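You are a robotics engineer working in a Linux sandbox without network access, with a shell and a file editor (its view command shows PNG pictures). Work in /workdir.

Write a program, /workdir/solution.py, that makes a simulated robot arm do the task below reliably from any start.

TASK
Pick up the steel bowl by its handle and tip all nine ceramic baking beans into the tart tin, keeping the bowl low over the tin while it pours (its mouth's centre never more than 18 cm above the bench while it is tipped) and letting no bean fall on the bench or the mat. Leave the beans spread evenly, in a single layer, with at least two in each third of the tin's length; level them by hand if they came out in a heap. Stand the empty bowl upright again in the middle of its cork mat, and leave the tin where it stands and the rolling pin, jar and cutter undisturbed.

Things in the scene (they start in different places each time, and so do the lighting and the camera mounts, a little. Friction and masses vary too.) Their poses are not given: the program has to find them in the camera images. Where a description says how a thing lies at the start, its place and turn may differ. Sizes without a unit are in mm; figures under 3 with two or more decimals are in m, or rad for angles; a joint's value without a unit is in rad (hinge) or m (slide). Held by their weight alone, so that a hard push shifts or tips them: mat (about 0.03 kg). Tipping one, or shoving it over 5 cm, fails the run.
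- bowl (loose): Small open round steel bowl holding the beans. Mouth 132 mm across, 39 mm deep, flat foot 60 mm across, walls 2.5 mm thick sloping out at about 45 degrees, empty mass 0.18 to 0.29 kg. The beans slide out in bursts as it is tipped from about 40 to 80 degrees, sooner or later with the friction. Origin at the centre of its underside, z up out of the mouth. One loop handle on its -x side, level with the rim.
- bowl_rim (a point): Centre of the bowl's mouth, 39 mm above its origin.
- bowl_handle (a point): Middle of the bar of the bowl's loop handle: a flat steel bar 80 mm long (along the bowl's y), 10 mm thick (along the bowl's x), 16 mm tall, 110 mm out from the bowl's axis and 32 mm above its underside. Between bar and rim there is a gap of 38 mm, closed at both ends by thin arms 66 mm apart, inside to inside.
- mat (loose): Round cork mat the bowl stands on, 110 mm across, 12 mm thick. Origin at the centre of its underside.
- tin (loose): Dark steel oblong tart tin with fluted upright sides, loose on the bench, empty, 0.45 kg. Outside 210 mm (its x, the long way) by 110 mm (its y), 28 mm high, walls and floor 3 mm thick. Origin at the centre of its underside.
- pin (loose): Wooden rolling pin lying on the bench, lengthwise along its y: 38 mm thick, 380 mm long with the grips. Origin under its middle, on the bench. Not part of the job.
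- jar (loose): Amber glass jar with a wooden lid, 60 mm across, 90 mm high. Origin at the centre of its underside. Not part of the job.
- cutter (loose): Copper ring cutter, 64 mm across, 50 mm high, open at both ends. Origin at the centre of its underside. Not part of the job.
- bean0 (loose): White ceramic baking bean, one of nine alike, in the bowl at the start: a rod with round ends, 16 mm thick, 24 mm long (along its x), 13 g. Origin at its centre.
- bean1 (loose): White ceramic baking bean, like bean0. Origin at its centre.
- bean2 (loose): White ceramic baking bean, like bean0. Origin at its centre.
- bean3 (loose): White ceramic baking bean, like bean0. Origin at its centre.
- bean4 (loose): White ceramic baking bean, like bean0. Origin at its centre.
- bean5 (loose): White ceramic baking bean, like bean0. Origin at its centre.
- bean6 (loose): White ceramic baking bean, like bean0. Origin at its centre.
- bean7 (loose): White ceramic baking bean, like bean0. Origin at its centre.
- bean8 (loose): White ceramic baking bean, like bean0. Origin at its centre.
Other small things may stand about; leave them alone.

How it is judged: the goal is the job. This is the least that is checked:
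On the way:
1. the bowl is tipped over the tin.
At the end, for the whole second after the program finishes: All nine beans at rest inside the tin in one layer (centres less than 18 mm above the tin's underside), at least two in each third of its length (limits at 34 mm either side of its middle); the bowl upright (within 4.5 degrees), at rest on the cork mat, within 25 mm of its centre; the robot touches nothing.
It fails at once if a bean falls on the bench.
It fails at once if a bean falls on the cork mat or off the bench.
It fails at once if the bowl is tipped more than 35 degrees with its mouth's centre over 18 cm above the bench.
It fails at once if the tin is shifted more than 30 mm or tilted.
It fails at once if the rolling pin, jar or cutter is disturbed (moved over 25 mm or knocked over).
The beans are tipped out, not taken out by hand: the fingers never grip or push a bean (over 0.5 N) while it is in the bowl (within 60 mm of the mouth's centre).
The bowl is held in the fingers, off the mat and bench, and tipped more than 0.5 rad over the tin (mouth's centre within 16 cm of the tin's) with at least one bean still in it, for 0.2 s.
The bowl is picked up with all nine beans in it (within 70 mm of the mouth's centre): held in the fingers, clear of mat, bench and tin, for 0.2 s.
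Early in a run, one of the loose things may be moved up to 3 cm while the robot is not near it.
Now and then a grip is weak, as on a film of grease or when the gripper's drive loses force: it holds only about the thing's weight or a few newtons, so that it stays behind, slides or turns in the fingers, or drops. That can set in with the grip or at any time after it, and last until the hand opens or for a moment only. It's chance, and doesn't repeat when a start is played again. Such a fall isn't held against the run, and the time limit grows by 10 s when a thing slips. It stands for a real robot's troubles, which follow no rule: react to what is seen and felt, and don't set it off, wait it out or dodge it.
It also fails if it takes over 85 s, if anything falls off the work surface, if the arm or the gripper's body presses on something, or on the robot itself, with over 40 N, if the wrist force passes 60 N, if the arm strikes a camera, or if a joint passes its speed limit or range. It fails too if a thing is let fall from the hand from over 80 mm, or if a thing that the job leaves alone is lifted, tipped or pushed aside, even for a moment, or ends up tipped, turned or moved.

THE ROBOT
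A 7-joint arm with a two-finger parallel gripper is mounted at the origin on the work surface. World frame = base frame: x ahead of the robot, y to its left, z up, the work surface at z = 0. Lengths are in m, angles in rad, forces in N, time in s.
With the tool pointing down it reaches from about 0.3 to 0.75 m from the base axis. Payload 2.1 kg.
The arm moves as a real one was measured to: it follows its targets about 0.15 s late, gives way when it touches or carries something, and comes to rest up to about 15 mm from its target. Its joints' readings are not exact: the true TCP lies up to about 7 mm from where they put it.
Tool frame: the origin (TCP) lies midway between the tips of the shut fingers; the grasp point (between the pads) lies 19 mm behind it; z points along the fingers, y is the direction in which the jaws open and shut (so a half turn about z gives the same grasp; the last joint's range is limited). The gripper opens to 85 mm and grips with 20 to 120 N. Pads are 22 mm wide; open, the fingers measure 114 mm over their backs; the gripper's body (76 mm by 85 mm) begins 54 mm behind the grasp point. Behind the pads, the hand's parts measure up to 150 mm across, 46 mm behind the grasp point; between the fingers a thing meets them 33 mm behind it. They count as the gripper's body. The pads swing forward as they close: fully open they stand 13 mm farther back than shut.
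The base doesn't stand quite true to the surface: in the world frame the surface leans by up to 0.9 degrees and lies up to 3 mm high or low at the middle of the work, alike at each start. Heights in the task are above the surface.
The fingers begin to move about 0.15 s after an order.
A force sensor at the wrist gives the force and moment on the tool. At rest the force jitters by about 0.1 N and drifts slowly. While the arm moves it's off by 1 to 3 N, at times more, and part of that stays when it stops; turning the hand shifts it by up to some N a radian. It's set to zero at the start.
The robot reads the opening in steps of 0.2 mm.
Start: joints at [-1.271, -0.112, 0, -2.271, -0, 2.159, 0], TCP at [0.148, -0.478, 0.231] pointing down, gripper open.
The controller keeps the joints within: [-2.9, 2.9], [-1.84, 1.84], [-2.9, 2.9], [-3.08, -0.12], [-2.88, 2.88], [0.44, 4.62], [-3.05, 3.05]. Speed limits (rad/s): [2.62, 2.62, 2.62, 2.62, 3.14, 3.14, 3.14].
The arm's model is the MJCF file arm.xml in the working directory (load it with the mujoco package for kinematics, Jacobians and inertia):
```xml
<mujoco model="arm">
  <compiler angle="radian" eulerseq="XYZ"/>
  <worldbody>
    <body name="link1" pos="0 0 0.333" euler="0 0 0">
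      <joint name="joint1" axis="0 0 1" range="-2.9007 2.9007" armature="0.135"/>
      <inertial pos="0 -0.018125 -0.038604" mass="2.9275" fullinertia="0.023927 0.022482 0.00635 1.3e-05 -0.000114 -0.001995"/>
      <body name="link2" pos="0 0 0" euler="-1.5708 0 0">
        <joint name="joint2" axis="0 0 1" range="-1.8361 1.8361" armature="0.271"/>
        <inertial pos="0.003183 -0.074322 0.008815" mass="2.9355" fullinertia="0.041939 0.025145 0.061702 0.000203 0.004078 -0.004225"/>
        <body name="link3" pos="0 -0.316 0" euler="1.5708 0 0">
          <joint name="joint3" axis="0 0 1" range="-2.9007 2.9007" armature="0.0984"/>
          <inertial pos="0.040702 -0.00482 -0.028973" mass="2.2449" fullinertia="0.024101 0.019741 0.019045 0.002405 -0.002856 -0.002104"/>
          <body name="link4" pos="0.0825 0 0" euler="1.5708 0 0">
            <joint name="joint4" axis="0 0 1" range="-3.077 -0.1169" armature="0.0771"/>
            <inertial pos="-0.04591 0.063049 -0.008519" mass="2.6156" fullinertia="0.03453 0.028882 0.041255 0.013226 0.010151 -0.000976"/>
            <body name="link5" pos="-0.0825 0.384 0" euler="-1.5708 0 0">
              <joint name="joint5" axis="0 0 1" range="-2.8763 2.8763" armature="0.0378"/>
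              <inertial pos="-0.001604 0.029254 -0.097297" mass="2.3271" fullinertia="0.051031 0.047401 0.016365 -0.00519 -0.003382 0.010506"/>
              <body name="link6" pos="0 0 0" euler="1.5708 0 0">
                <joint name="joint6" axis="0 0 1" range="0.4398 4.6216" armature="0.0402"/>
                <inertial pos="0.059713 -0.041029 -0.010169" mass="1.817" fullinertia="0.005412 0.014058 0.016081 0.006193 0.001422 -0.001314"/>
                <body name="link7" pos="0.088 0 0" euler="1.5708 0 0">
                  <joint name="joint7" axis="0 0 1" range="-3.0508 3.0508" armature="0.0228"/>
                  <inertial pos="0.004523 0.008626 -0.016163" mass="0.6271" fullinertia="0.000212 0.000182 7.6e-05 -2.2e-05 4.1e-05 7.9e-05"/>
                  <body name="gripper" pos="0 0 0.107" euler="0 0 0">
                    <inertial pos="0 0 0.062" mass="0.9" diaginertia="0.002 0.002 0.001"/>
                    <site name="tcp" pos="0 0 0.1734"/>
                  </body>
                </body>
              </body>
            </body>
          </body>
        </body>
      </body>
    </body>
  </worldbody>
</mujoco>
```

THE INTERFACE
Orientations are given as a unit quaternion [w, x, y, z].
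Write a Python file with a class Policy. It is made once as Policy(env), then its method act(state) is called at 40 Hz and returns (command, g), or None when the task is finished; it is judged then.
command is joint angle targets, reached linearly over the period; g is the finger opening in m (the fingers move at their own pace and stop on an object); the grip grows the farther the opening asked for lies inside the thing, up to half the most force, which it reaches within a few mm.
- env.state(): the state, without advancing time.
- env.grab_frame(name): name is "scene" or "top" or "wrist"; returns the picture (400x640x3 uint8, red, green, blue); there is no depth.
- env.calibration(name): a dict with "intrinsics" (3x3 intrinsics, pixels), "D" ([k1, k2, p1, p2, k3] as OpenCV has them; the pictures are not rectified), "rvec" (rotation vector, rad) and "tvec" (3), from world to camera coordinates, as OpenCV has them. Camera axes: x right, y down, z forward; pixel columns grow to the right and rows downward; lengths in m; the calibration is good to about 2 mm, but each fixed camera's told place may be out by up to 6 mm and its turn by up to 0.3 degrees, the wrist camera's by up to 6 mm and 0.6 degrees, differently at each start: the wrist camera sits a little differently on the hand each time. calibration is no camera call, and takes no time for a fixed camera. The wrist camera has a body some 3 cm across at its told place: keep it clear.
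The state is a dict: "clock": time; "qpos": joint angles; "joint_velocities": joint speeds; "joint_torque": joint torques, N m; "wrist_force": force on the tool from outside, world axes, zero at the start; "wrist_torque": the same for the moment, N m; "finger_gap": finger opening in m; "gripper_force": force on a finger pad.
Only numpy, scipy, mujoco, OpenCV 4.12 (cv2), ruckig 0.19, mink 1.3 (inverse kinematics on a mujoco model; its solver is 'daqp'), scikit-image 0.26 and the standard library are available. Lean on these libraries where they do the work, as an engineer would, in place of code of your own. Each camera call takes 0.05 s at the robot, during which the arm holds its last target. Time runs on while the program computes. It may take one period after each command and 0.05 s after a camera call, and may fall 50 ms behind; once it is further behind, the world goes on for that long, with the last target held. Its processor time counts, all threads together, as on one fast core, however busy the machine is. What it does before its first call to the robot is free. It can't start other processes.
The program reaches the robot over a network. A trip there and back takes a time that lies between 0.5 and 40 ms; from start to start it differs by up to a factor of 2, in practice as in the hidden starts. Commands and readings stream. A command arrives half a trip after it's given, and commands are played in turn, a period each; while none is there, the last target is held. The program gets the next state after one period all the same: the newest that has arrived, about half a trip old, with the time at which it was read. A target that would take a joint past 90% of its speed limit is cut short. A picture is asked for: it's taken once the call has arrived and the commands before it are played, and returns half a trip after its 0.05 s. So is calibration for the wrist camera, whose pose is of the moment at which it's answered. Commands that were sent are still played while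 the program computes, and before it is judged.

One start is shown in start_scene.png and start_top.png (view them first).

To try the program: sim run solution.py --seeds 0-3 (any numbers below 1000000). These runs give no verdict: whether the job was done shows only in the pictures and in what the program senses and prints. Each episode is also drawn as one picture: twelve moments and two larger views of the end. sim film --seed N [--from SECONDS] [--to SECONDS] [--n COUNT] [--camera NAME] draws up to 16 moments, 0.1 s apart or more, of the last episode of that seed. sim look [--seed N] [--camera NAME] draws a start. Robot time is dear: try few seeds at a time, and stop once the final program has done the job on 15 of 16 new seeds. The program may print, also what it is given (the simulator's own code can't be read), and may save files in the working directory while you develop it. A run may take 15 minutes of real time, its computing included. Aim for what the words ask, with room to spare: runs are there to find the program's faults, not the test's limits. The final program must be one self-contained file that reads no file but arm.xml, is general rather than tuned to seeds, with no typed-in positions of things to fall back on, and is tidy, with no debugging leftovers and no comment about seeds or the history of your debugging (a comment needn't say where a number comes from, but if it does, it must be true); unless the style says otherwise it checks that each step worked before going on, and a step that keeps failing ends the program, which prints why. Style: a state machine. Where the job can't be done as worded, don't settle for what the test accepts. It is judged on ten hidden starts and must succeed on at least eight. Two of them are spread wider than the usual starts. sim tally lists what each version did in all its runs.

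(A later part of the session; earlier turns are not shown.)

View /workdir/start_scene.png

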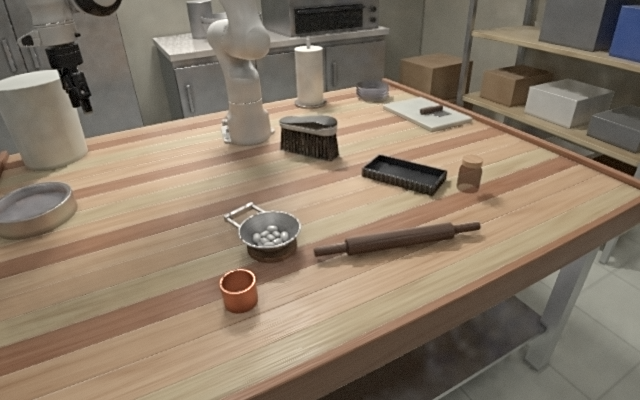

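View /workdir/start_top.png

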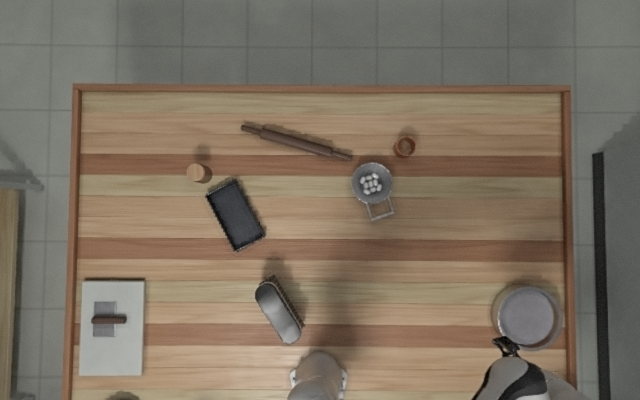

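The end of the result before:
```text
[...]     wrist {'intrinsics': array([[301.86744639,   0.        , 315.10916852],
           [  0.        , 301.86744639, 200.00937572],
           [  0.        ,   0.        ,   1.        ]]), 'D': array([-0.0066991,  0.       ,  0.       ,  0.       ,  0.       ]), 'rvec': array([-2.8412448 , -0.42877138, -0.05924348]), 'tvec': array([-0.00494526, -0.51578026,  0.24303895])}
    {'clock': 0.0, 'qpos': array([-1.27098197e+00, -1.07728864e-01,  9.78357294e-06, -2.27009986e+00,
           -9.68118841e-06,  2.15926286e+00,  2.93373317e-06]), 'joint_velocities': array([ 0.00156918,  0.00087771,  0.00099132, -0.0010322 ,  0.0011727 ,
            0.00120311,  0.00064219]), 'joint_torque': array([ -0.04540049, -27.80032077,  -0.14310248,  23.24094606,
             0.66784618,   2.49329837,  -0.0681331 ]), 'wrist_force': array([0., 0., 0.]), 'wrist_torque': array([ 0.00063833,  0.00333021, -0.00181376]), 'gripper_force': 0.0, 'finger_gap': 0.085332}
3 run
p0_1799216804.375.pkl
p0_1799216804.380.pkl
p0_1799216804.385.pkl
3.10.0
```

```bash
cd /workdir; cat > dev/a.py <<'E'
import pickle,glob,numpy as np,mujoco,cv2
np.set_printoptions(precision=4,suppress=True)
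m=mujoco.MjModel.from_xml_path('arm.xml');d=mujoco.MjData(m)
for f in sorted(glob.glob('dev/data/p0*')):
    D=pickle.load(open(f,'rb'))
    d.qpos[:]=D['st']['qpos'];mujoco.mj_kinematics(m,d)
    R=d.site_xmat[0].reshape(3,3);p=d.site_xpos[0]
    for c in ('top','scene','wrist'):
        k=D[c][1];Rc=cv2.Rodrigues(k['rvec'])[0];C=-Rc.T@k['tvec'];print(c,C)
    print(p,R);print('cam in tool',R.T@(C-p));print(R.T@Rc.T)
cv2.imwrite('m1.png',np.vstack([cv2.resize(pickle.load(open(f,'rb'))['wrist'][0][200:,:,::-1],None,fx=2,fy=2,interpolation=cv2.INTER_CUBIC) for f in sorted(glob.glob('dev/data/p0*'))]))
E
python dev/a.py
```

View /workdir/m1.png

```text
top [0.5119 0.0136 1.2006]
scene [ 1.2887 -0.3673  0.5721]
wrist [ 0.132  -0.4114  0.3721]
[ 0.1476 -0.4776  0.2297] [[ 0.2953 -0.9554 -0.0009]
 [-0.9554 -0.2953  0.003 ]
 [-0.0031 -0.     -1.    ]]
cam in tool [-0.0684 -0.0047 -0.1422]
[[ 0.0001  0.9627  0.2704]
 [-1.      0.0003 -0.0005]
 [-0.0006 -0.2704  0.9627]]
top [0.4943 0.0243 1.2216]
scene [ 1.2917 -0.389   0.5339]
wrist [ 0.132  -0.4114  0.3721]
[ 0.1476 -0.4776  0.2297] [[ 0.2953 -0.9554 -0.0009]
 [-0.9554 -0.2953  0.003 ]
 [-0.0031 -0.     -1.    ]]
cam in tool [-0.0684 -0.0047 -0.1422]
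[[ 0.0002  0.9627  0.2704]
 [-1.      0.0003 -0.0005]
 [-0.0006 -0.2704  0.9627]]
top [0.5057 0.0413 1.2268]
scene [ 1.3081 -0.3613  0.5579]
wrist [ 0.132  -0.4114  0.3721]
[ 0.1477 -0.4776  0.2297] [[ 0.2954 -0.9554 -0.0009]
 [-0.9554 -0.2954  0.003 ]
 [-0.0031  0.     -1.    ]]
cam in tool [-0.0684 -0.0046 -0.1422]
[[ 0.0002  0.9627  0.2704]
 [-1.      0.0003 -0.0005]
 [-0.0006 -0.2704  0.9627]]
```

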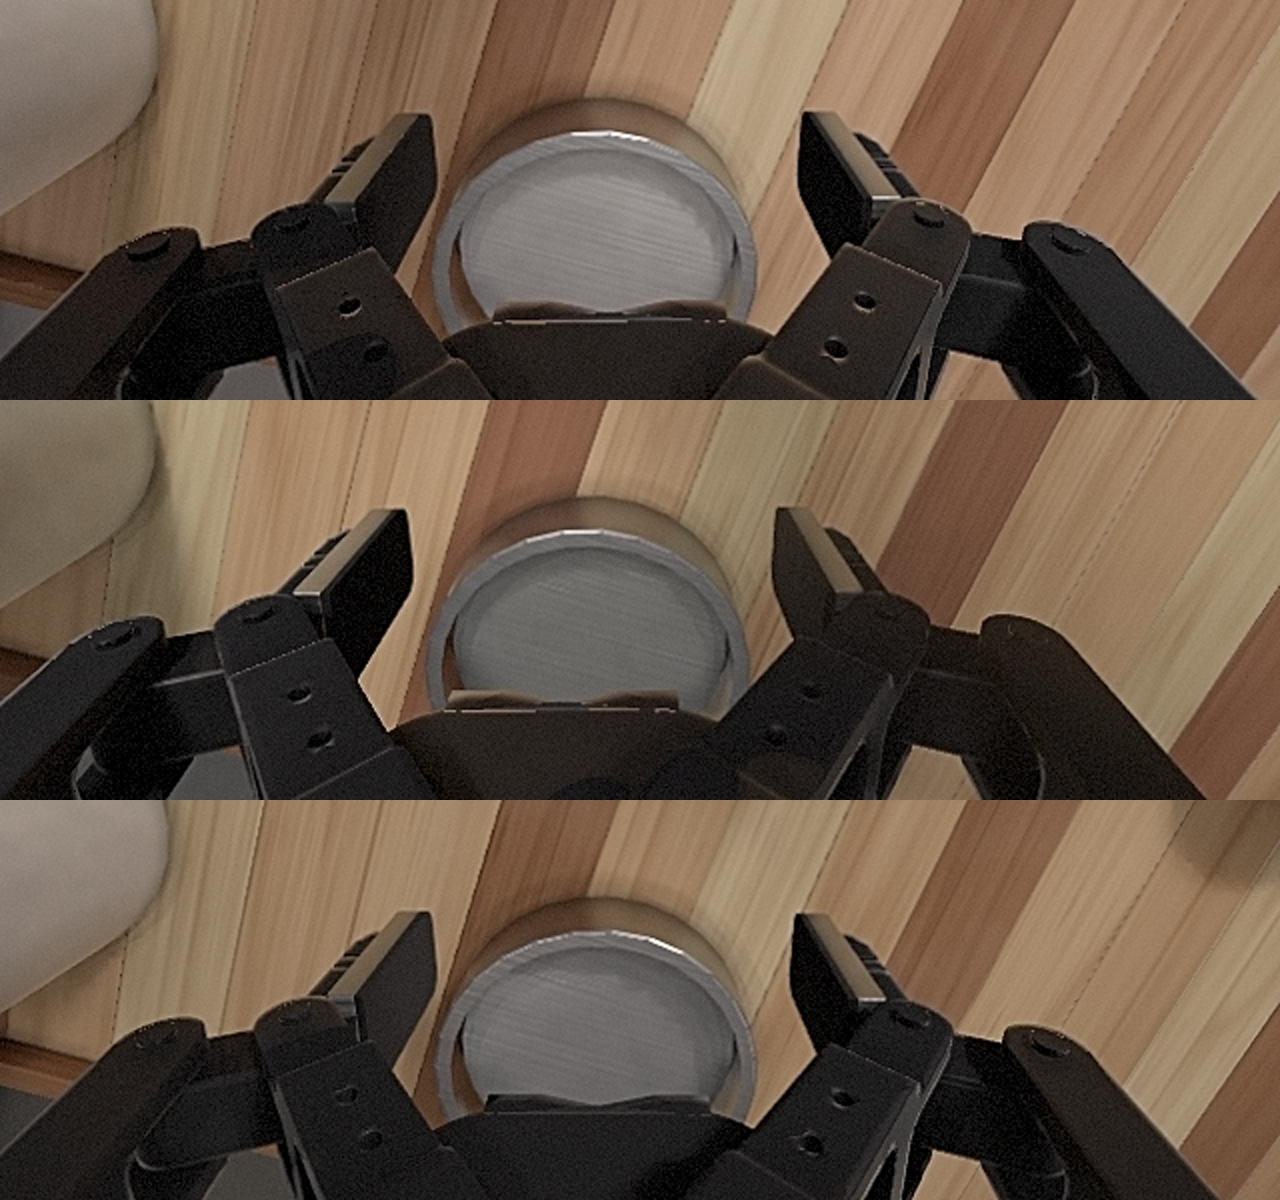

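```bash
cd /workdir; cat > dev/base.py <<'E'
import cv2
import mink
import mujoco
import numpy as np
import ruckig
from scipy.spatial.transform import Rotation

DT = 0.025
def rot(axis, angle):
    return Rotation.from_rotvec(np.asarray(axis, float) * angle).as_matrix()
X, Y, Z = np.eye(3)
def pose(R, p):
    T = np.eye(4); T[:3,:3]=R; T[:3,3]=p; return T
def down(yaw):
    return rot(Z,yaw)@np.diag([1.,-1,-1])
class View:
    def __init__(s, img, cal):
        s.img=img; s.K=cal['intrinsics']; s.D=cal['D']; s.R=cv2.Rodrigues(cal['rvec'])[0]; s.t=np.array(cal['tvec']); s.C=-s.R.T@s.t
    def project(s,P):
        c=np.asarray(P)@s.R.T+s.t; n=c[...,:2]/c[...,2:]
        n=n*(1+s.D[0]*(n*n).sum(-1,keepdims=True))
        return n*s.K[[0,1],[0,1]]+s.K[:2,2]
    def sample(s,P,img=None):
        uv=s.project(P).astype(np.float32)
        return cv2.remap(s.img if img is None else img,uv[...,0],uv[...,1],cv2.INTER_LINEAR,borderMode=cv2.BORDER_REPLICATE)
CELL=0.004
GX,GY=np.meshgrid(np.arange(0.16,0.88,CELL),np.arange(-0.56,0.56,CELL),indexing='ij')
def plan(v,z): return v.sample(np.dstack([GX,GY,np.full_like(GX,z)])).astype(np.float32)
def warmth(im): return (im[...,0]-im[...,2])/(im[...,0]+im[...,2]+10)
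def steel(im):
    w=warmth(im); m=np.median(w)
    return np.clip((0.8*m-w)/(0.4*m),0,1)
def coarse(v):
    k=np.arange(-36,37)*CELL; a,b=np.meshgrid(k,k,indexing='ij')
    def best(g,inside,around):
        ker=inside/inside.sum()-around/around.sum()
        sc=cv2.filter2D(g,-1,ker.astype(np.float32),borderType=cv2.BORDER_CONSTANT)
        i=np.unravel_index(sc.argmax(),sc.shape); return sc[i],GX[i],GY[i]
    g=steel(plan(v,0.02)); res=[]
    for yaw in np.radians(np.arange(0,180,6)):
        u=np.abs(a*np.cos(yaw)+b*np.sin(yaw)); w=np.abs(-a*np.sin(yaw)+b*np.cos(yaw))
        d=np.maximum(u-.105,w-.055)
        res.append(best(g,(d<0)&(d>-.02),(d>.004)&(d<.02))+(yaw,))
    tin=max(res)
    g=steel(plan(v,0.051)); r=np.hypot(a,b)
    bowl=best(g,(r<.066)&(r>.045),(r>.07)&(r<.09))
    yaws=np.radians(np.arange(-180,180,2)); t=np.linspace(0,1,12)
    loop=np.vstack([np.c_[-.11+0*t,-.038+.076*t],np.c_[-.11+.045*t,.036+0*t],np.c_[-.11+.045*t,-.036+0*t]])
    loop=np.c_[loop,np.full(len(loop),.05)]
    P=np.array([loop@rot(Z,y).T+[bowl[1],bowl[2],0] for y in yaws])
    s=-warmth(v.sample(P).astype(np.float32)).mean(1)
    return tin,bowl+(yaws[s.argmax()],s.max()-np.median(s))
E
cat > dev/a.py <<'E'
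import pickle,glob,sys,time
sys.path.insert(0,'dev')
from base import *
cal=pickle.load(open(sorted(glob.glob('dev/data/p0*'))[0],'rb'))['top'][1]
out=[]
for i in range(8,20):
    v=View(cv2.imread(f'pics/look_{i}.png')[...,::-1].copy(),cal)
    t=time.time();tin,b=coarse(v);print(i-8,np.round(tin,3),np.round(b,3),time.time()-t)
    im=plan(v,0.03); out.append(np.vstack([im[::-1,::-1,::-1],np.dstack([steel(im)[::-1,::-1]*255]*3)]))
cv2.imwrite('m1.png',np.vstack([np.hstack(out[:6]),np.hstack(out[6:])]))
E
python dev/a.py
```

View /workdir/m1.png

```text
0 [0.873 0.504 0.052 0.733] [ 0.933  0.616 -0.256 -0.14   0.127] 0.1906583309173584
1 [ 0.856  0.496 -0.116  2.199] [ 0.901  0.628  0.168 -0.035  0.094] 0.1457376480102539
2 [0.803 0.616 0.032 2.409] [ 0.932  0.564 -0.292 -0.803  0.075] 0.11824393272399902
3 [0.757 0.516 0.14  1.152] [ 0.936  0.612 -0.208  0.349  0.087] 0.1217191219329834
4 [ 0.743  0.644 -0.288  2.513] [ 0.925  0.628  0.076 -0.279  0.083] 0.12113404273986816
5 [ 0.793  0.664 -0.232  2.304] [ 0.945  0.596  0.116 -0.279  0.086] 0.13292360305786133
6 [0.673 0.484 0.144 0.   ] [ 0.934  0.588 -0.156  0.384  0.075] 0.12331628799438477
7 [0.886 0.48  0.124 1.676] [ 0.886  0.544 -0.264  0.     0.097] 0.12081217765808105
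8 [0.846 0.54  0.1   2.304] [ 0.92   0.54  -0.236 -0.244  0.11 ] 0.11821746826171875
9 [0.832 0.528 0.18  0.419] [ 0.95   0.608 -0.172 -0.175  0.078] 0.11756515502929688
10 [ 0.768  0.68  -0.24   0.209] [ 0.942  0.644  0.216 -0.105  0.099] 0.11806631088256836
11 [ 0.793  0.464 -0.292  2.723] [ 0.935  0.628 -0.04   0.035  0.085] 0.11706995964050293
[ WARN:0@2.444] global loadsave.cpp:1063 imwrite_ Unsupported depth image for selected encoder is fallbacked to CV_8U.
```

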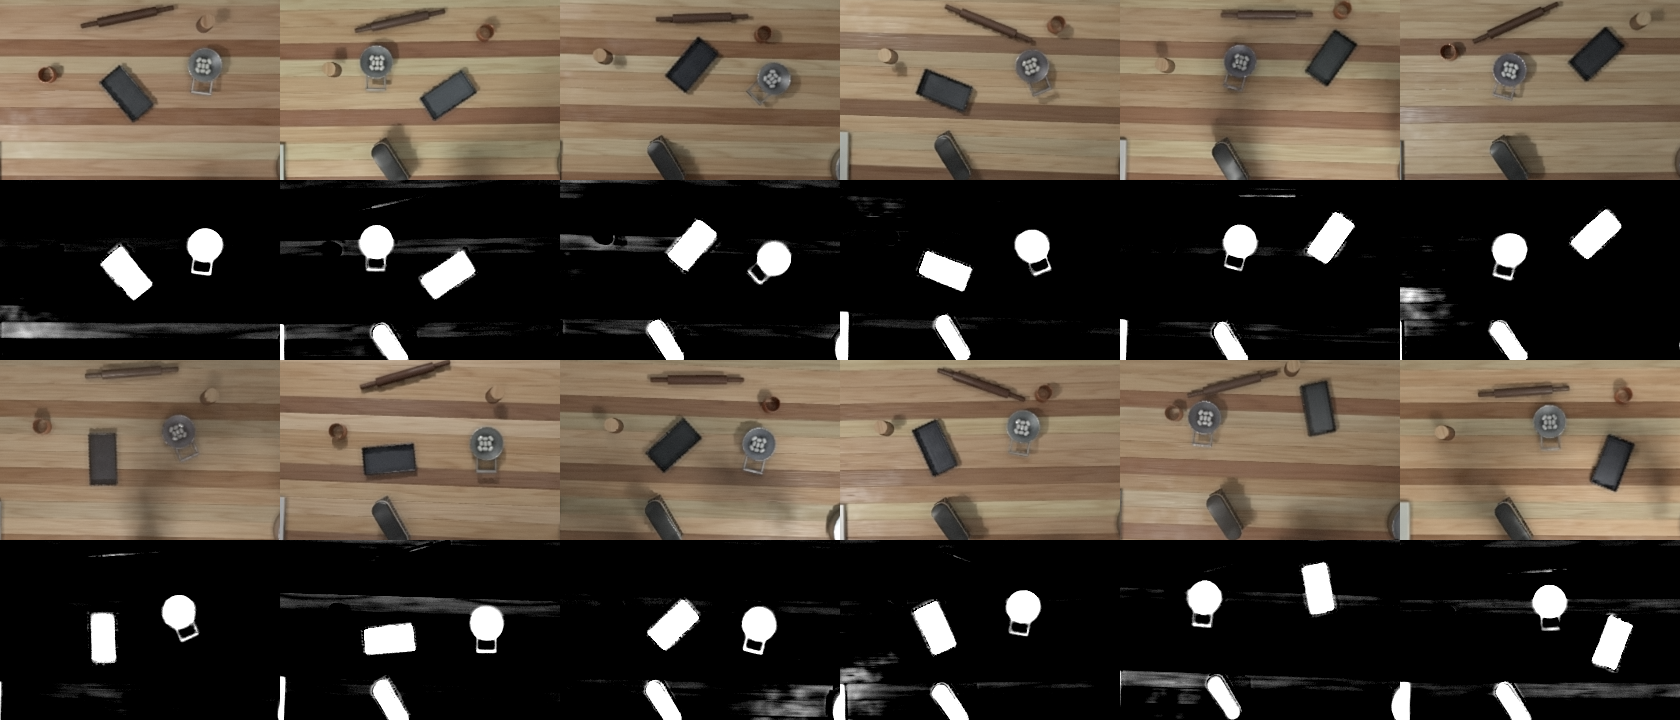

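```bash
cd /workdir; cat dev/base.py > dev/probe1.py; cat >> dev/probe1.py <<'E'
import pickle,time
class Policy:
    def __init__(s,env):
        s.env=env; s.m=mujoco.MjModel.from_xml_path('arm.xml'); s.c=mink.Configuration(s.m)
        s.task=mink.FrameTask('tcp','site',1.,.5,lm_damping=1e-3); s.post=mink.PostureTask(s.m,1e-2)
        s.gen=s.run(); s.log=[]; s.shots=[]; s.g=.085
    def ik(s,T,q):
        s.c.update(q); s.task.set_target(mink.SE3.from_matrix(T)); s.post.set_target(q)
        for i in range(30):
            s.c.integrate_inplace(mink.solve_ik(s.c,[s.task,s.post],1.,'daqp',1e-6),1.)
            if np.abs(s.task.compute_error(s.c)).max()<1e-4: break
        return s.c.q.copy()
    def act(s,st):
        s.st=st; r=next(s.gen,None)
        if r is None:
            pickle.dump((s.log,s.shots),open(f'dev/data/p1_{time.time():.3f}.pkl','wb')); return None
        s.log.append((st,r)); return r
    def go(s,q,T):
        q0=s.q
        for t in np.linspace(0,1,int(T/DT)):
            s.q=q0+(q-q0)*t**3*(10-15*t+6*t*t); yield s.q,s.g
        for i in range(30): yield s.q,s.g
    def shot(s,names=('wrist',)):
        for n in names: s.shots.append((n,s.env.grab_frame(n),s.env.calibration(n),s.env.state()))
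    def run(s):
        s.q=s.st['qpos'].copy(); s.shot(('top','scene','wrist'))
        tin,b=coarse(View(*s.shots[0][1:3])); print(tin,b)
        def look(c,yaw,z):
            az=np.arctan2(c[1],c[0]); yaw=az+(yaw-az+np.pi/2)%np.pi-np.pi/2
            R=down(yaw); q=np.array([az,0.2,0,-2.1,0,2.3,az-yaw])
            return s.ik(pose(R,np.array([c[0],c[1],z])+R[:,0]*.05),q)
        q=s.q.copy(); q[1]-=.1; q[0]+=.5
        yield from s.go(look(tin[1:3],tin[3]+np.pi/2,.25),2.5); s.shot()
        yield from s.go(look(tin[1:3],tin[3]+np.pi/2,.13),1); s.shot()
        s.g=0.0
        yield from s.go(s.q,.5); s.shot()
        s.g=0.035
        c=np.array(b[1:3])-.03*np.array([np.cos(b[3]),np.sin(b[3])])
        yield from s.go(look(c,b[3]+np.pi/2,.15),2); s.shot(('wrist','top','scene'))
        c=np.array(b[1:3])-.08*np.array([np.cos(b[3]),np.sin(b[3])])
        yield from s.go(look(c,b[3]+np.pi/2,.11),1); s.shot()
        q=s.q.copy()
        for k in range(1,7):
            yield from s.go(q+np.array([1,-1,1,1,1,1,1])*.003*k,.1)
E
sim run dev/probe1.py --seeds 0,4
```

```text
seed 0: ran (18.2 s, 0.05 s of it while the program computed)
  peaks (forces smoothed over 0.04 s; joint_speed as a share of its limit): {'wrist_N': 1.39, 'joint_speed': 0.38}
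  printed:
    (np.float32(0.8735932), np.float64(0.5040000000000003), np.float64(0.05200000000000049), np.float64(0.7330382858376184)) (np.float32(0.9349379), np.float64(0.6160000000000004), np.float64(-0.2559999999999998), np.float64(-0.13962634015954636), np.float32(0.12624037))
seed 4: ran (18.42 s, 0.08 s of it while the program computed)
  peaks (forces smoothed over 0.04 s; joint_speed as a share of its limit): {'wrist_N': 1.37, 'joint_speed': 0.29}
  printed:
    (np.float32(0.78542525), np.float64(0.6520000000000005), np.float64(-0.2719999999999998), np.float64(2.5132741228718345)) (np.float32(0.9233621), np.float64(0.6320000000000005), np.float64(0.10000000000000053), np.float64(-0.20943951023931956), np.float32(0.0941293))
seed 0 drawn, picture: /workdir/pics/film_5_0.png
seed 4 drawn, picture: /workdir/pics/film_5_4.png
2 run
```

```bash
cd /workdir; cat > dev/a.py <<'E'
import pickle,glob,sys,time
sys.path.insert(0,'dev')
from base import *
np.set_printoptions(precision=4,suppress=True,linewidth=200)
rows=[]
m=mujoco.MjModel.from_xml_path('arm.xml');d=mujoco.MjData(m)
def fk(q):
    d.qpos[:]=q;mujoco.mj_kinematics(m,d);return pose(d.site_xmat[0].reshape(3,3),d.site_xpos[0])
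for f in sorted(glob.glob('dev/data/p1*')):
    log,shots=pickle.load(open(f,'rb'))
    w=[s for s in shots if s[0]=='wrist']
    rows.append(np.vstack([s[1][...,::-1] for s in w[2:]]))
    for s in w:
        v=View(s[1],s[2]);T=fk(s[3]['qpos']);print(T[:3,:3].T@(v.C-T[:3,3]),s[3]['finger_gap'],s[3]['wrist_force'],s[3]['wrist_torque'])
    for i in range(0,len(log),10):
        st,(q,g)=log[i];print(round(st['clock'],2),(q-st['qpos'])*1000,(fk(q)-fk(st['qpos']))[:3,3]*1000,st['wrist_force'].round(2),st['finger_gap']) if f==sorted(glob.glob('dev/data/p1*'))[0] else 0
cv2.imwrite('m1.png',np.hstack(rows))
E
python dev/a.py; python -c "import matplotlib"
```

View /workdir/m1.png

```text
[-0.0684 -0.0047 -0.1422] 0.085332 [-0.0959 -0.1901  0.0346] [-0.0052 -0.0014 -0.004 ]
[-0.0684 -0.0047 -0.1422] 0.08502 [-0.4496 -0.0519 -0.1467] [0.0003 0.0429 0.0013]
[-0.0684 -0.0047 -0.1422] 0.08502 [-0.6939 -0.1252 -0.1336] [ 0.0167 -0.0033  0.0042]
[-0.0684 -0.0047 -0.1422] 0.0 [-0.5842 -0.1022  0.2109] [ 0.0177 -0.0125  0.0109]
[-0.0684 -0.0047 -0.1422] 0.034944 [ 0.216  -0.3066  0.0623] [ 0.0004 -0.0255 -0.002 ]
[-0.0684 -0.0047 -0.1422] 0.034944 [ 0.3982 -0.2188 -0.2823] [-0.028  -0.0864 -0.001 ]
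0.0 [0. 0. 0. 0. 0. 0. 0.] [0. 0. 0.] [0. 0. 0.] 0.085332
0.55 [11.7769 -0.2579 -0.3082  1.3616 -0.0093 -0.5879  7.6639] [5.6046 1.3039 0.6928] [-0.13 -0.14 -0.25] 0.08502
0.8 [69.0444  2.8728 -2.5069  9.2335 -0.0682 -3.9185 51.5425] [32.2497  8.853   2.3914] [-1.49 -0.12 -0.1 ] 0.08502
1.05 [134.6997  12.1973 -11.2164  25.3473  -0.1393 -10.9518 102.3328] [58.7019 21.5657  4.3776] [-1.19 -0.39 -0.07] 0.08502
1.3 [190.2624  20.1057 -21.8117  36.4287  -0.3026 -21.2245 132.128 ] [73.3349 45.0855  4.4708] [-1.84 -0.97 -0.27] 0.08502
1.55 [221.2539  20.2989 -31.7614  41.2368  -0.4956 -33.3249 144.9624] [67.8537 70.8     5.4024] [-0.41 -0.21  0.16] 0.08502
1.8 [219.5329  19.1324 -39.5883  43.2197  -0.6801 -45.3051 137.9885] [45.0027 83.0232  5.7441] [-0.39  0.06 -0.39] 0.08502
2.05 [187.2751  18.0633 -44.6018  41.7898  -0.8144 -48.2667 113.2395] [20.1507 73.0137  5.315 ] [1.37 0.33 0.13] 0.08502
2.3 [130.9337  16.4218 -42.6475  37.0539  -0.923  -44.8457  77.5144] [ 5.0004 46.9171  4.2791] [-0.21  1.49  0.54] 0.08502
2.55 [ 66.7221  13.7317 -33.1526  31.3457  -0.9771 -41.0583  42.1906] [-0.0452 17.9045  3.4082] [-0.54  0.81 -0.11] 0.08502
2.8 [ 24.8713  11.2162 -23.5791  26.785   -0.9797 -38.2361  22.1273] [-0.8612  0.504   2.902 ] [-0.34  0.51 -0.27] 0.08502
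3.05 [ 20.0301  10.5126 -17.9405  25.8006  -0.9774 -37.4643  21.4364] [-0.9946  0.9148  2.8964] [-0.41 -0.2  -0.09] 0.08502
3.3 [ 19.6256  10.5045 -17.4941  25.7715  -0.9544 -37.385   21.4722] [-0.9842  0.9407  2.8949] [-0.43  0.06 -0.2 ] 0.08502
3.55 [ 19.5362  10.5053 -17.4939  25.7669  -0.9715 -37.3876  21.453 ] [-0.9856  0.8893  2.892 ] [-0.41 -0.04 -0.01] 0.08502
3.91 [ 18.6939  28.3993 -16.701   11.4755  -0.1598  -4.9387  20.8729] [  0.6896   1.0117 -10.4542] [-0.42  0.16 -0.06] 0.08502
4.16 [ 15.6592  70.378  -13.8213 -40.4962   2.8735 114.9167  18.6935] [  5.8055   1.3143 -46.0106] [-0.63 -1.13  1.22] 0.08502
4.41 [ 12.7741  48.1022 -11.0866 -46.1044   5.7896 119.5968  16.6425] [  3.0065   1.3448 -35.2249] [-0.93  0.81 -0.14] 0.08502
4.66 [ 12.1444  -9.6099 -10.4687 -19.2151   6.4148  38.1419  16.2144] [2.9868 1.5788 0.5346] [-0.48 -0.27 -1.29] 0.08502
4.91 [ 12.1514 -16.3064 -10.4878 -15.4444   6.4264  22.0021  16.1981] [1.7043 1.5688 4.3418] [-0.44 -0.03 -0.12] 0.08502
5.16 [ 12.1479 -16.2884 -10.4826 -15.4444   6.4174  21.6367  16.198 ] [1.5974 1.5657 4.3024] [-0.85 -0.01 -0.15] 0.08502
5.41 [ 12.1314 -16.2785 -10.4844 -15.4502   6.4502  21.6462  16.2129] [1.5952 1.5601 4.2955] [-0.7   0.13 -0.07] 0.08502
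5.78 [ 12.1514 -16.2864 -10.4856 -15.4462   6.4286  21.5541  16.2219] [1.5727 1.5667 4.2938] [-0.65  0.04  0.17] 0.07722
6.03 [ 12.1458 -16.2867 -10.5073 -15.4348   6.4183  21.5409  16.2059] [1.5753 1.5502 4.2975] [-0.61  0.09  0.04] 0.040872
6.28 [ 12.1467 -16.2827 -10.4823 -15.4406   6.4172  21.5604  16.1974] [1.5766 1.5646 4.2946] [-0.6   0.07  0.  ] 0.001716
6.53 [ 12.1491 -16.2839 -10.4725 -15.442    6.4211  21.553   16.2102] [1.5739 1.5718 4.294 ] [-0.71  0.08 -0.2 ] 0.0
6.78 [ 12.1277 -16.2905 -10.4812 -15.4523   6.4233  21.5317  16.1991] [1.5644 1.5555 4.2917] [-0.63 -0.06  0.01] 0.0
7.14 [  3.4464 -11.6572 -10.2889  -7.6155   6.4554  18.3192  22.2633] [ 3.7762 -2.9689  4.7366] [-0.59  0.02  0.08] 0.008424
7.39 [-41.3328  13.4973  -1.5505  34.0046   6.7475  -1.3363  49.2981] [ 13.7918 -22.5621   6.5054] [-1.    1.04  0.34] 0.034944
7.64 [-83.0663  58.0006   7.1926  92.0534   7.2656 -35.422   86.3401] [ 20.496  -43.1931   2.9288] [-0.98  0.62 -0.06] 0.034944
7.89 [-105.2031   76.4889   13.0628  128.3114    7.9513  -78.0687  114.1443] [ 14.6043 -56.2671   3.0456] [0.34 1.36 0.44] 0.034944
8.14 [-102.8772   72.6711   17.387   127.9522    8.629   -85.3904  119.7794] [  5.5684 -54.7219   3.5236] [-0.6  -0.24  0.04] 0.034944
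8.39 [-76.9543  57.3423  19.504  103.2556   9.1367 -74.0301 101.6342] [  0.4531 -37.5365   2.5822] [ 0.32 -0.76  0.72] 0.034944
8.64 [-41.4553  32.7932  20.479   64.8012   9.3916 -56.6412  66.9847] [  0.9666 -13.2418   2.473 ] [ 0.14 -1.76 -0.16] 0.034944
8.89 [-15.3593  12.8306  18.0856  32.7835   9.4129 -41.1845  34.0633] [2.2439 3.1619 2.4721] [ 0.13 -0.78 -0.05] 0.034944
9.14 [-12.6908   8.871   14.4778  26.1992   9.4069 -36.762   20.7331] [1.0888 2.9781 2.5357] [0.48 0.07 0.15] 0.034944
9.39 [-12.5705   8.8919  14.1182  26.1252   9.4105 -36.5117  19.3983] [1.0431 2.8181 2.5154] [ 0.26 -0.04  0.04] 0.034944
9.64 [-12.5572   8.8848  14.09    26.1172   9.4158 -36.5062  19.2704] [1.0382 2.8101 2.5172] [ 0.55 -0.24 -0.02] 0.034944
10.16 [-15.1393   1.1769  13.7843   1.3582   9.5337 -19.3381  16.1376] [-3.9994  3.2417 -2.0152] [ 0.44 -0.03  0.1 ] 0.034944
10.41 [-20.7689 -30.6377  12.5681 -84.0053  10.0189  45.0726   4.2735] [-19.0465   6.1342 -13.4597] [0.53 0.03 0.81] 0.034944
10.66 [ -17.5235  -56.8468   11.3986 -112.8843   10.4479   85.2291   -6.9184] [-16.5012   6.7339  -5.5715] [ 1.25 -0.99  0.13] 0.034944
10.91 [-10.9145 -42.4525  11.1892 -55.3087  10.5445  44.0527  -9.3312] [-3.4507  4.3449  6.398 ] [ 0.66 -0.37 -0.62] 0.034944
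11.16 [-10.3041 -24.5406  11.1785 -31.3065  10.5335  32.0134  -9.3278] [0.4555 2.5789 4.46  ] [ 0.05 -0.08 -0.07] 0.034944
11.41 [-10.3159 -23.3315  11.1807 -29.6309  10.5473  30.8849  -9.3293] [0.6535 2.4635 4.3289] [ 0.45 -0.35 -0.2 ] 0.034944
11.66 [-10.3087 -23.3085  11.1695 -29.3697  10.5389  30.489   -9.3268] [0.6616 2.4551 4.391 ] [ 0.38 -0.22 -0.03] 0.034944
12.02 [ -7.2957 -25.4908  12.1009 -26.3692  13.536   28.701   -6.3519] [3.2908 4.2579 6.8612] [ 0.42 -0.68 -0.5 ] 0.034944
12.27 [ -7.3187 -21.659    8.064  -26.3845  13.5347  27.1854  -6.3403] [0.8727 2.5536 4.4241] [ 0.31 -0.29 -0.06] 0.034944
12.52 [ -7.3136 -21.6641   8.0823 -26.375   13.5331  27.182   -6.3414] [0.8841 2.5643 4.4307] [ 0.5  -0.12 -0.21] 0.034944
12.77 [ -4.3012 -24.6501  11.0593 -23.3855  16.5316  30.1824  -3.337 ] [5.4667 4.8381 7.7926] [ 0.43 -0.23 -0.04] 0.034944
13.02 [ -4.3049 -20.5738   5.7263 -23.3865  16.5217  25.1751  -3.3503] [1.763  2.8774 4.9061] [ 0.83 -0.17  0.02] 0.034944
13.27 [ -4.3081 -19.9313   5.648  -23.3895  16.5394  25.1505  -3.348 ] [1.6055 2.9021 4.5101] [ 0.38 -0.29 -0.06] 0.034944
13.52 [ -1.9274 -22.3095   8.0317 -21.0056  18.9209  27.524   -0.9928] [5.2287 4.7414 7.2093] [ 0.35 -0.09  0.19] 0.034944
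13.77 [ -1.3111 -20.9661   5.1385 -20.3709  19.5419  23.3242  -0.3567] [3.5139 4.0426 6.3116] [ 0.42 -0.03  0.35] 0.034944
14.02 [ -1.3128 -18.232    3.0985 -20.3832  19.5356  23.2824  -0.328 ] [2.3394 3.1512 4.6322] [ 0.18 -0.18  0.11] 0.034944
14.27 [ -1.3125 -18.2315   3.0899 -20.3752  19.5549  23.2671  -0.3347] [2.3377 3.149  4.634 ] [-0.02 -0.23  0.07] 0.034944
14.52 [  1.6956 -21.0753   5.6904 -17.3796  22.1128  25.1152   2.669 ] [6.4013 5.3981 7.8717] [-0.1  -0.33 -0.27] 0.034944
14.77 [  1.6873 -16.6276   0.6069 -17.3778  20.0287  21.3858   2.6667] [2.9347 3.1334 4.8103] [ 0.47 -0.11  0.11] 0.034944
15.02 [  1.6884 -16.5044   0.6126 -17.3678  19.9917  21.3908   2.6638] [2.9163 3.1419 4.739 ] [ 0.21 -0.13 -0.2 ] 0.034944
15.27 [  4.6883 -19.5198   3.6111 -14.3812  22.9875  24.3823   5.6604] [7.4082 5.5467 8.2102] [ 0.41 -0.19 -0.06] 0.034944
15.52 [  4.1121 -16.362   -0.6492 -14.3794  19.8392  19.5207   5.6566] [3.9511 3.3182 5.8133] [ 0.13 -0.2   0.12] 0.034944
15.77 [  3.7347 -14.8017  -1.077  -14.3701  19.5801  19.5436   5.6509] [3.4139 2.9768 4.8544] [ 0.65 -0.16 -0.01] 0.034944
16.02 [  3.7318 -14.8054  -1.0901 -14.385   19.5537  19.5446   5.6501] [3.402  2.9672 4.8503] [ 0.48 -0.1  -0.16] 0.034944
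16.27 [  6.3666 -16.9857   0.5216 -11.3634  20.6032  18.9062   8.6583] [6.1798 4.7119 7.5031] [ 0.46 -0.69 -0.05] 0.034944
16.52 [  3.9494 -13.133   -1.2375 -11.3809  19.0042  17.6914   8.6675] [3.8432 2.6852 4.9856] [ 0.34 -0.11  0.18] 0.034944
16.77 [  3.9408 -13.1145  -1.2113 -11.374   18.989   17.6885   8.6505] [3.8464 2.6945 4.9768] [ 0.32 -0.38 -0.17] 0.034944
[-0.0684 -0.0047 -0.1422] 0.085332 [-0.1113 -0.0735 -0.2548] [ 0.0037  0.0017 -0.0052]
[-0.0684 -0.0047 -0.1422] 0.08502 [1.2339 0.3928 0.0789] [-0.0503  0.0726  0.0126]
[-0.0684 -0.0047 -0.1422] 0.08502 [1.2202 0.438  0.0696] [-0.0638  0.0274  0.0137]
[-0.0684 -0.0047 -0.1422] 0.0 [ 1.019   0.1389 -0.0167] [-0.0762  0.0307  0.0173]
[-0.0684 -0.0047 -0.1422] 0.034944 [1.2364 0.1978 0.0164] [-0.062  -0.0045  0.0124]
[-0.0684 -0.0047 -0.1422] 0.034944 [ 1.4388  0.5602 -0.1362] [-0.0465 -0.0055  0.0119]
Traceback (most recent call last):
  File "<string>", line 1, in <module>
    import matplotlib
ModuleNotFoundError: No module named 'matplotlib'
```

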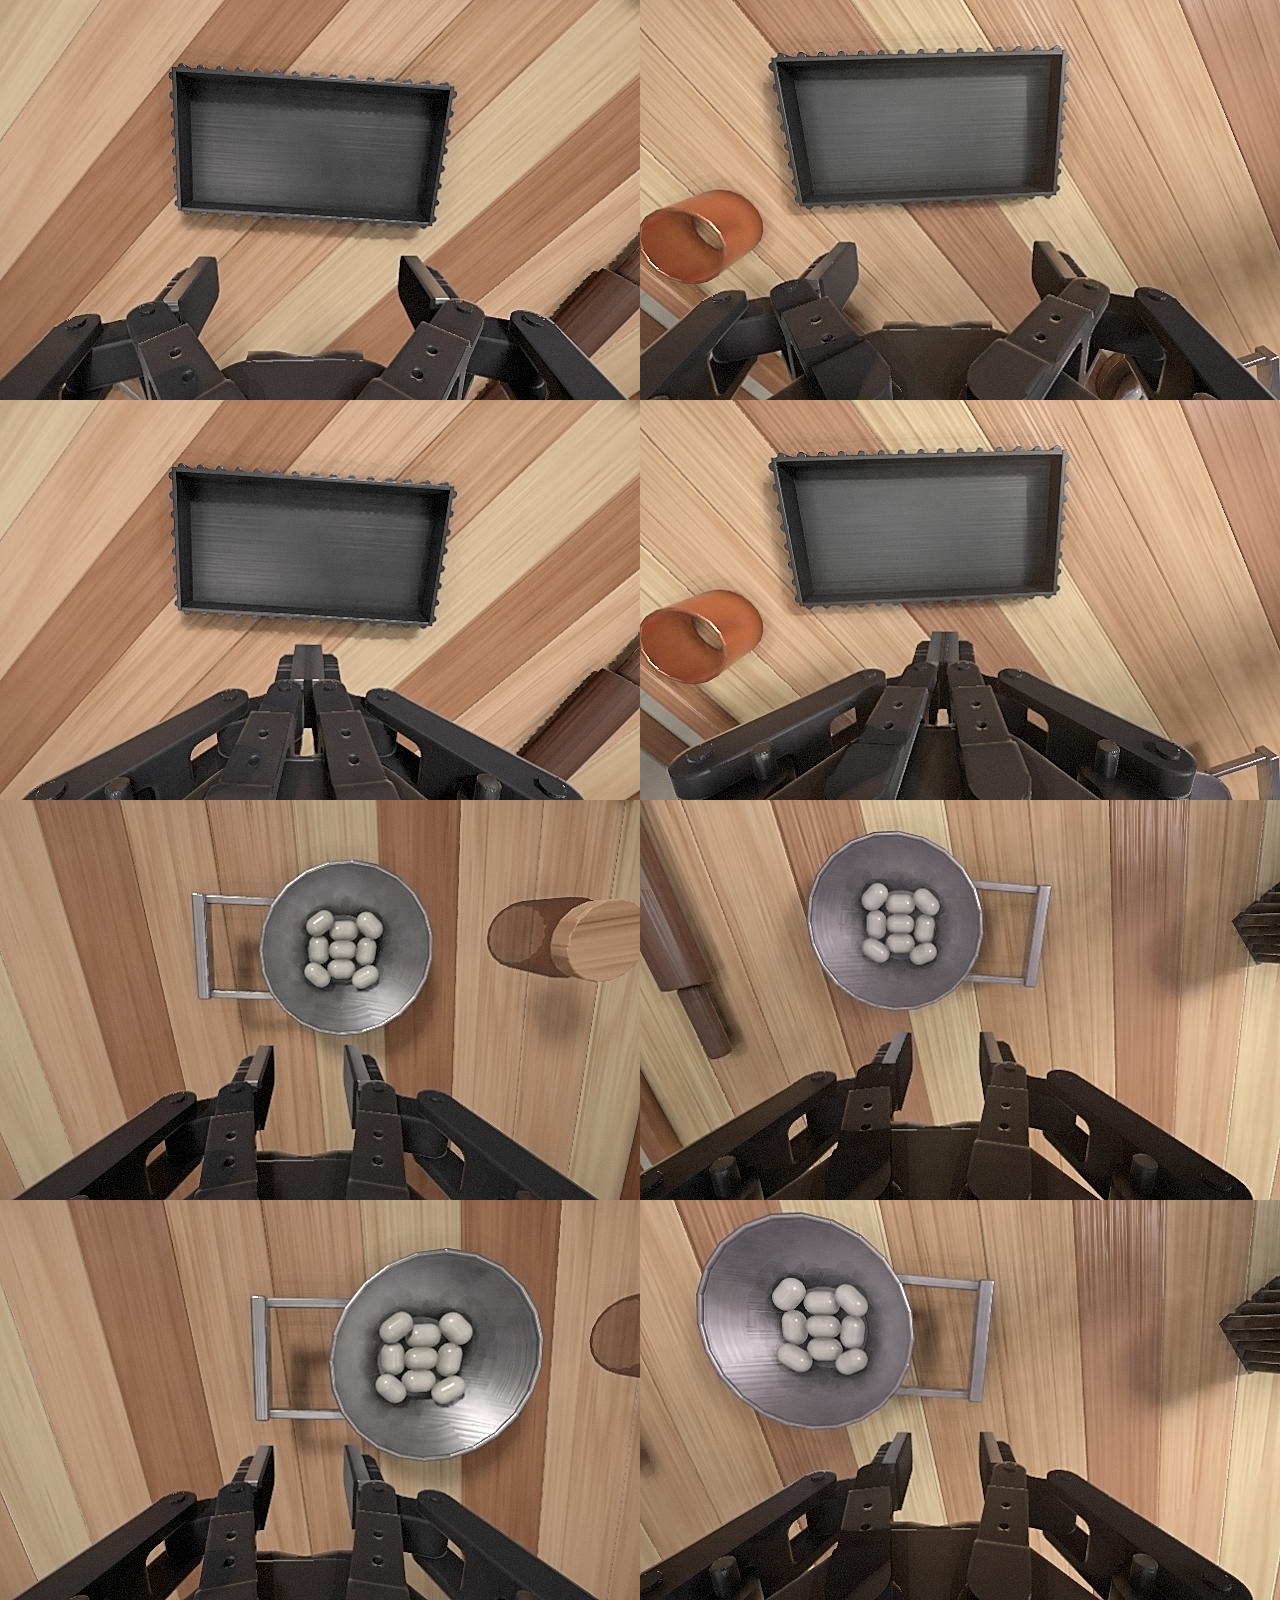

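```bash
cd /workdir; cat > dev/sysid.py <<'E'
import pickle,glob,sys,time
sys.path.insert(0,'dev')
from base import *
from scipy.signal import savgol_filter
np.set_printoptions(precision=3,suppress=True,linewidth=200)
m=mujoco.MjModel.from_xml_path('arm.xml');d=mujoco.MjData(m)
for f in sorted(glob.glob('dev/data/p1*')):
  log,shots=pickle.load(open(f,'rb'))
  t=np.array([s['clock'] for s,_ in log]);Q=np.array([s['qpos'] for s,_ in log]);V=np.array([s['joint_velocities'] for s,_ in log]);C=np.array([c[0] for _,c in log])
  A=savgol_filter(V,7,2,deriv=1,delta=DT,axis=0)
  for delay in (0.02,0.035,0.05,0.065):
    Cd=np.array([np.interp(t-delay,t,C[:,j]) for j in range(7)]).T
    rows=[];rhs=[]
    for i in range(len(t)):
        d.qpos[:]=Q[i];d.qvel[:]=V[i];d.qacc[:]=A[i];mujoco.mj_inverse(m,d);tau=d.qfrc_inverse.copy()
        d.qvel[:]=0;d.qacc[:]=0;mujoco.mj_inverse(m,d);tau-=d.qfrc_inverse
        Jp=np.zeros((3,7));Jr=np.zeros((3,7));mujoco.mj_jac(m,d,Jp,Jr,d.xpos[-1],m.nbody-1)
        e=Cd[i]-Q[i];v=V[i]
        Kq=np.array([40,30,50,25,35,25,10.]);Dq=np.array([4,6,5,5,3,2,1.])
        for j in range(7):
            if abs(v[j])<.02: continue
            r=np.zeros(4+21);r[0]=(Jp.T@Jp@e)[j];r[1]=(Jr.T@Jr@e)[j];r[2]=-(Jp.T@Jp@v)[j];r[3]=-(Jr.T@Jr@v)[j]
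            r[4+j]=-np.sign(v[j]);r[11+j]=-v[j];r[18+j]=-1
            rows.append(r);rhs.append(tau[j]-Kq[j]*e[j]+Dq[j]*v[j])
    rows=np.array(rows);rhs=np.array(rhs);x=np.linalg.lstsq(rows,rhs,rcond=None)[0]
    print(delay,np.std(rows@x-rhs).round(3),x[:4],x[4:11],x[11:18],x[18:])
E
python dev/sysid.py
```

```text
0.02 0.252 [221.713  -0.112  26.984   0.259] [0.852 0.673 0.409 0.861 0.327 0.708 0.131] [ 5.3   -0.315 -5.405  1.937  1.136  2.146  0.701] [ 0.4   -0.404  0.037  0.278  0.327 -0.121  0.131]
0.035 0.225 [261.927   1.173  29.939   0.527] [0.838 0.735 0.447 0.854 0.343 0.724 0.145] [ 4.707 -0.454 -4.774  1.681  0.925  1.907  0.58 ] [ 0.382 -0.507  0.019  0.325  0.343 -0.103  0.145]
0.05 0.196 [310.93    2.776  32.926   0.82 ] [0.825 0.809 0.491 0.85  0.362 0.746 0.161] [ 4.11  -0.526 -4.164  1.435  0.752  1.65   0.467] [ 0.36  -0.633  0.005  0.379  0.362 -0.082  0.161]
0.065 0.169 [365.535   4.548  35.132   1.095] [0.817 0.892 0.541 0.851 0.382 0.774 0.178] [ 3.504 -0.556 -3.633  1.182  0.657  1.352  0.358] [ 0.337 -0.775  0.     0.437  0.382 -0.058  0.178]
0.02 0.352 [224.315  -4.938  31.359  -1.433] [ 0.443  0.638 -0.098  1.104  0.     0.798 -0.007] [ 5.928  1.629 18.639  2.139 -0.     2.21   2.188] [ 0.443 -0.668 -0.098  0.336  0.    -0.079 -0.092]
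0.035 0.321 [260.484  -4.307  33.839  -1.221] [ 0.446  0.673 -0.14   1.092  0.     0.781  0.012] [ 5.376  1.375 24.083  1.91  -0.     1.962  2.021] [ 0.446 -0.759 -0.14   0.374  0.    -0.058 -0.089]
0.05 0.289 [304.563  -3.365  36.385  -0.952] [ 0.45   0.718 -0.172  1.08   0.     0.768  0.039] [ 4.813  1.164 28.778  1.688  0.     1.704  1.833] [ 0.45  -0.871 -0.172  0.422  0.    -0.034 -0.084]
0.065 0.257 [353.962  -2.135  38.259  -0.644] [ 0.456  0.772 -0.185  1.07   0.     0.762  0.072] [ 4.239  0.985 32.301  1.456  0.     1.417  1.623] [ 0.456 -0.997 -0.185  0.477  0.    -0.009 -0.076]
```

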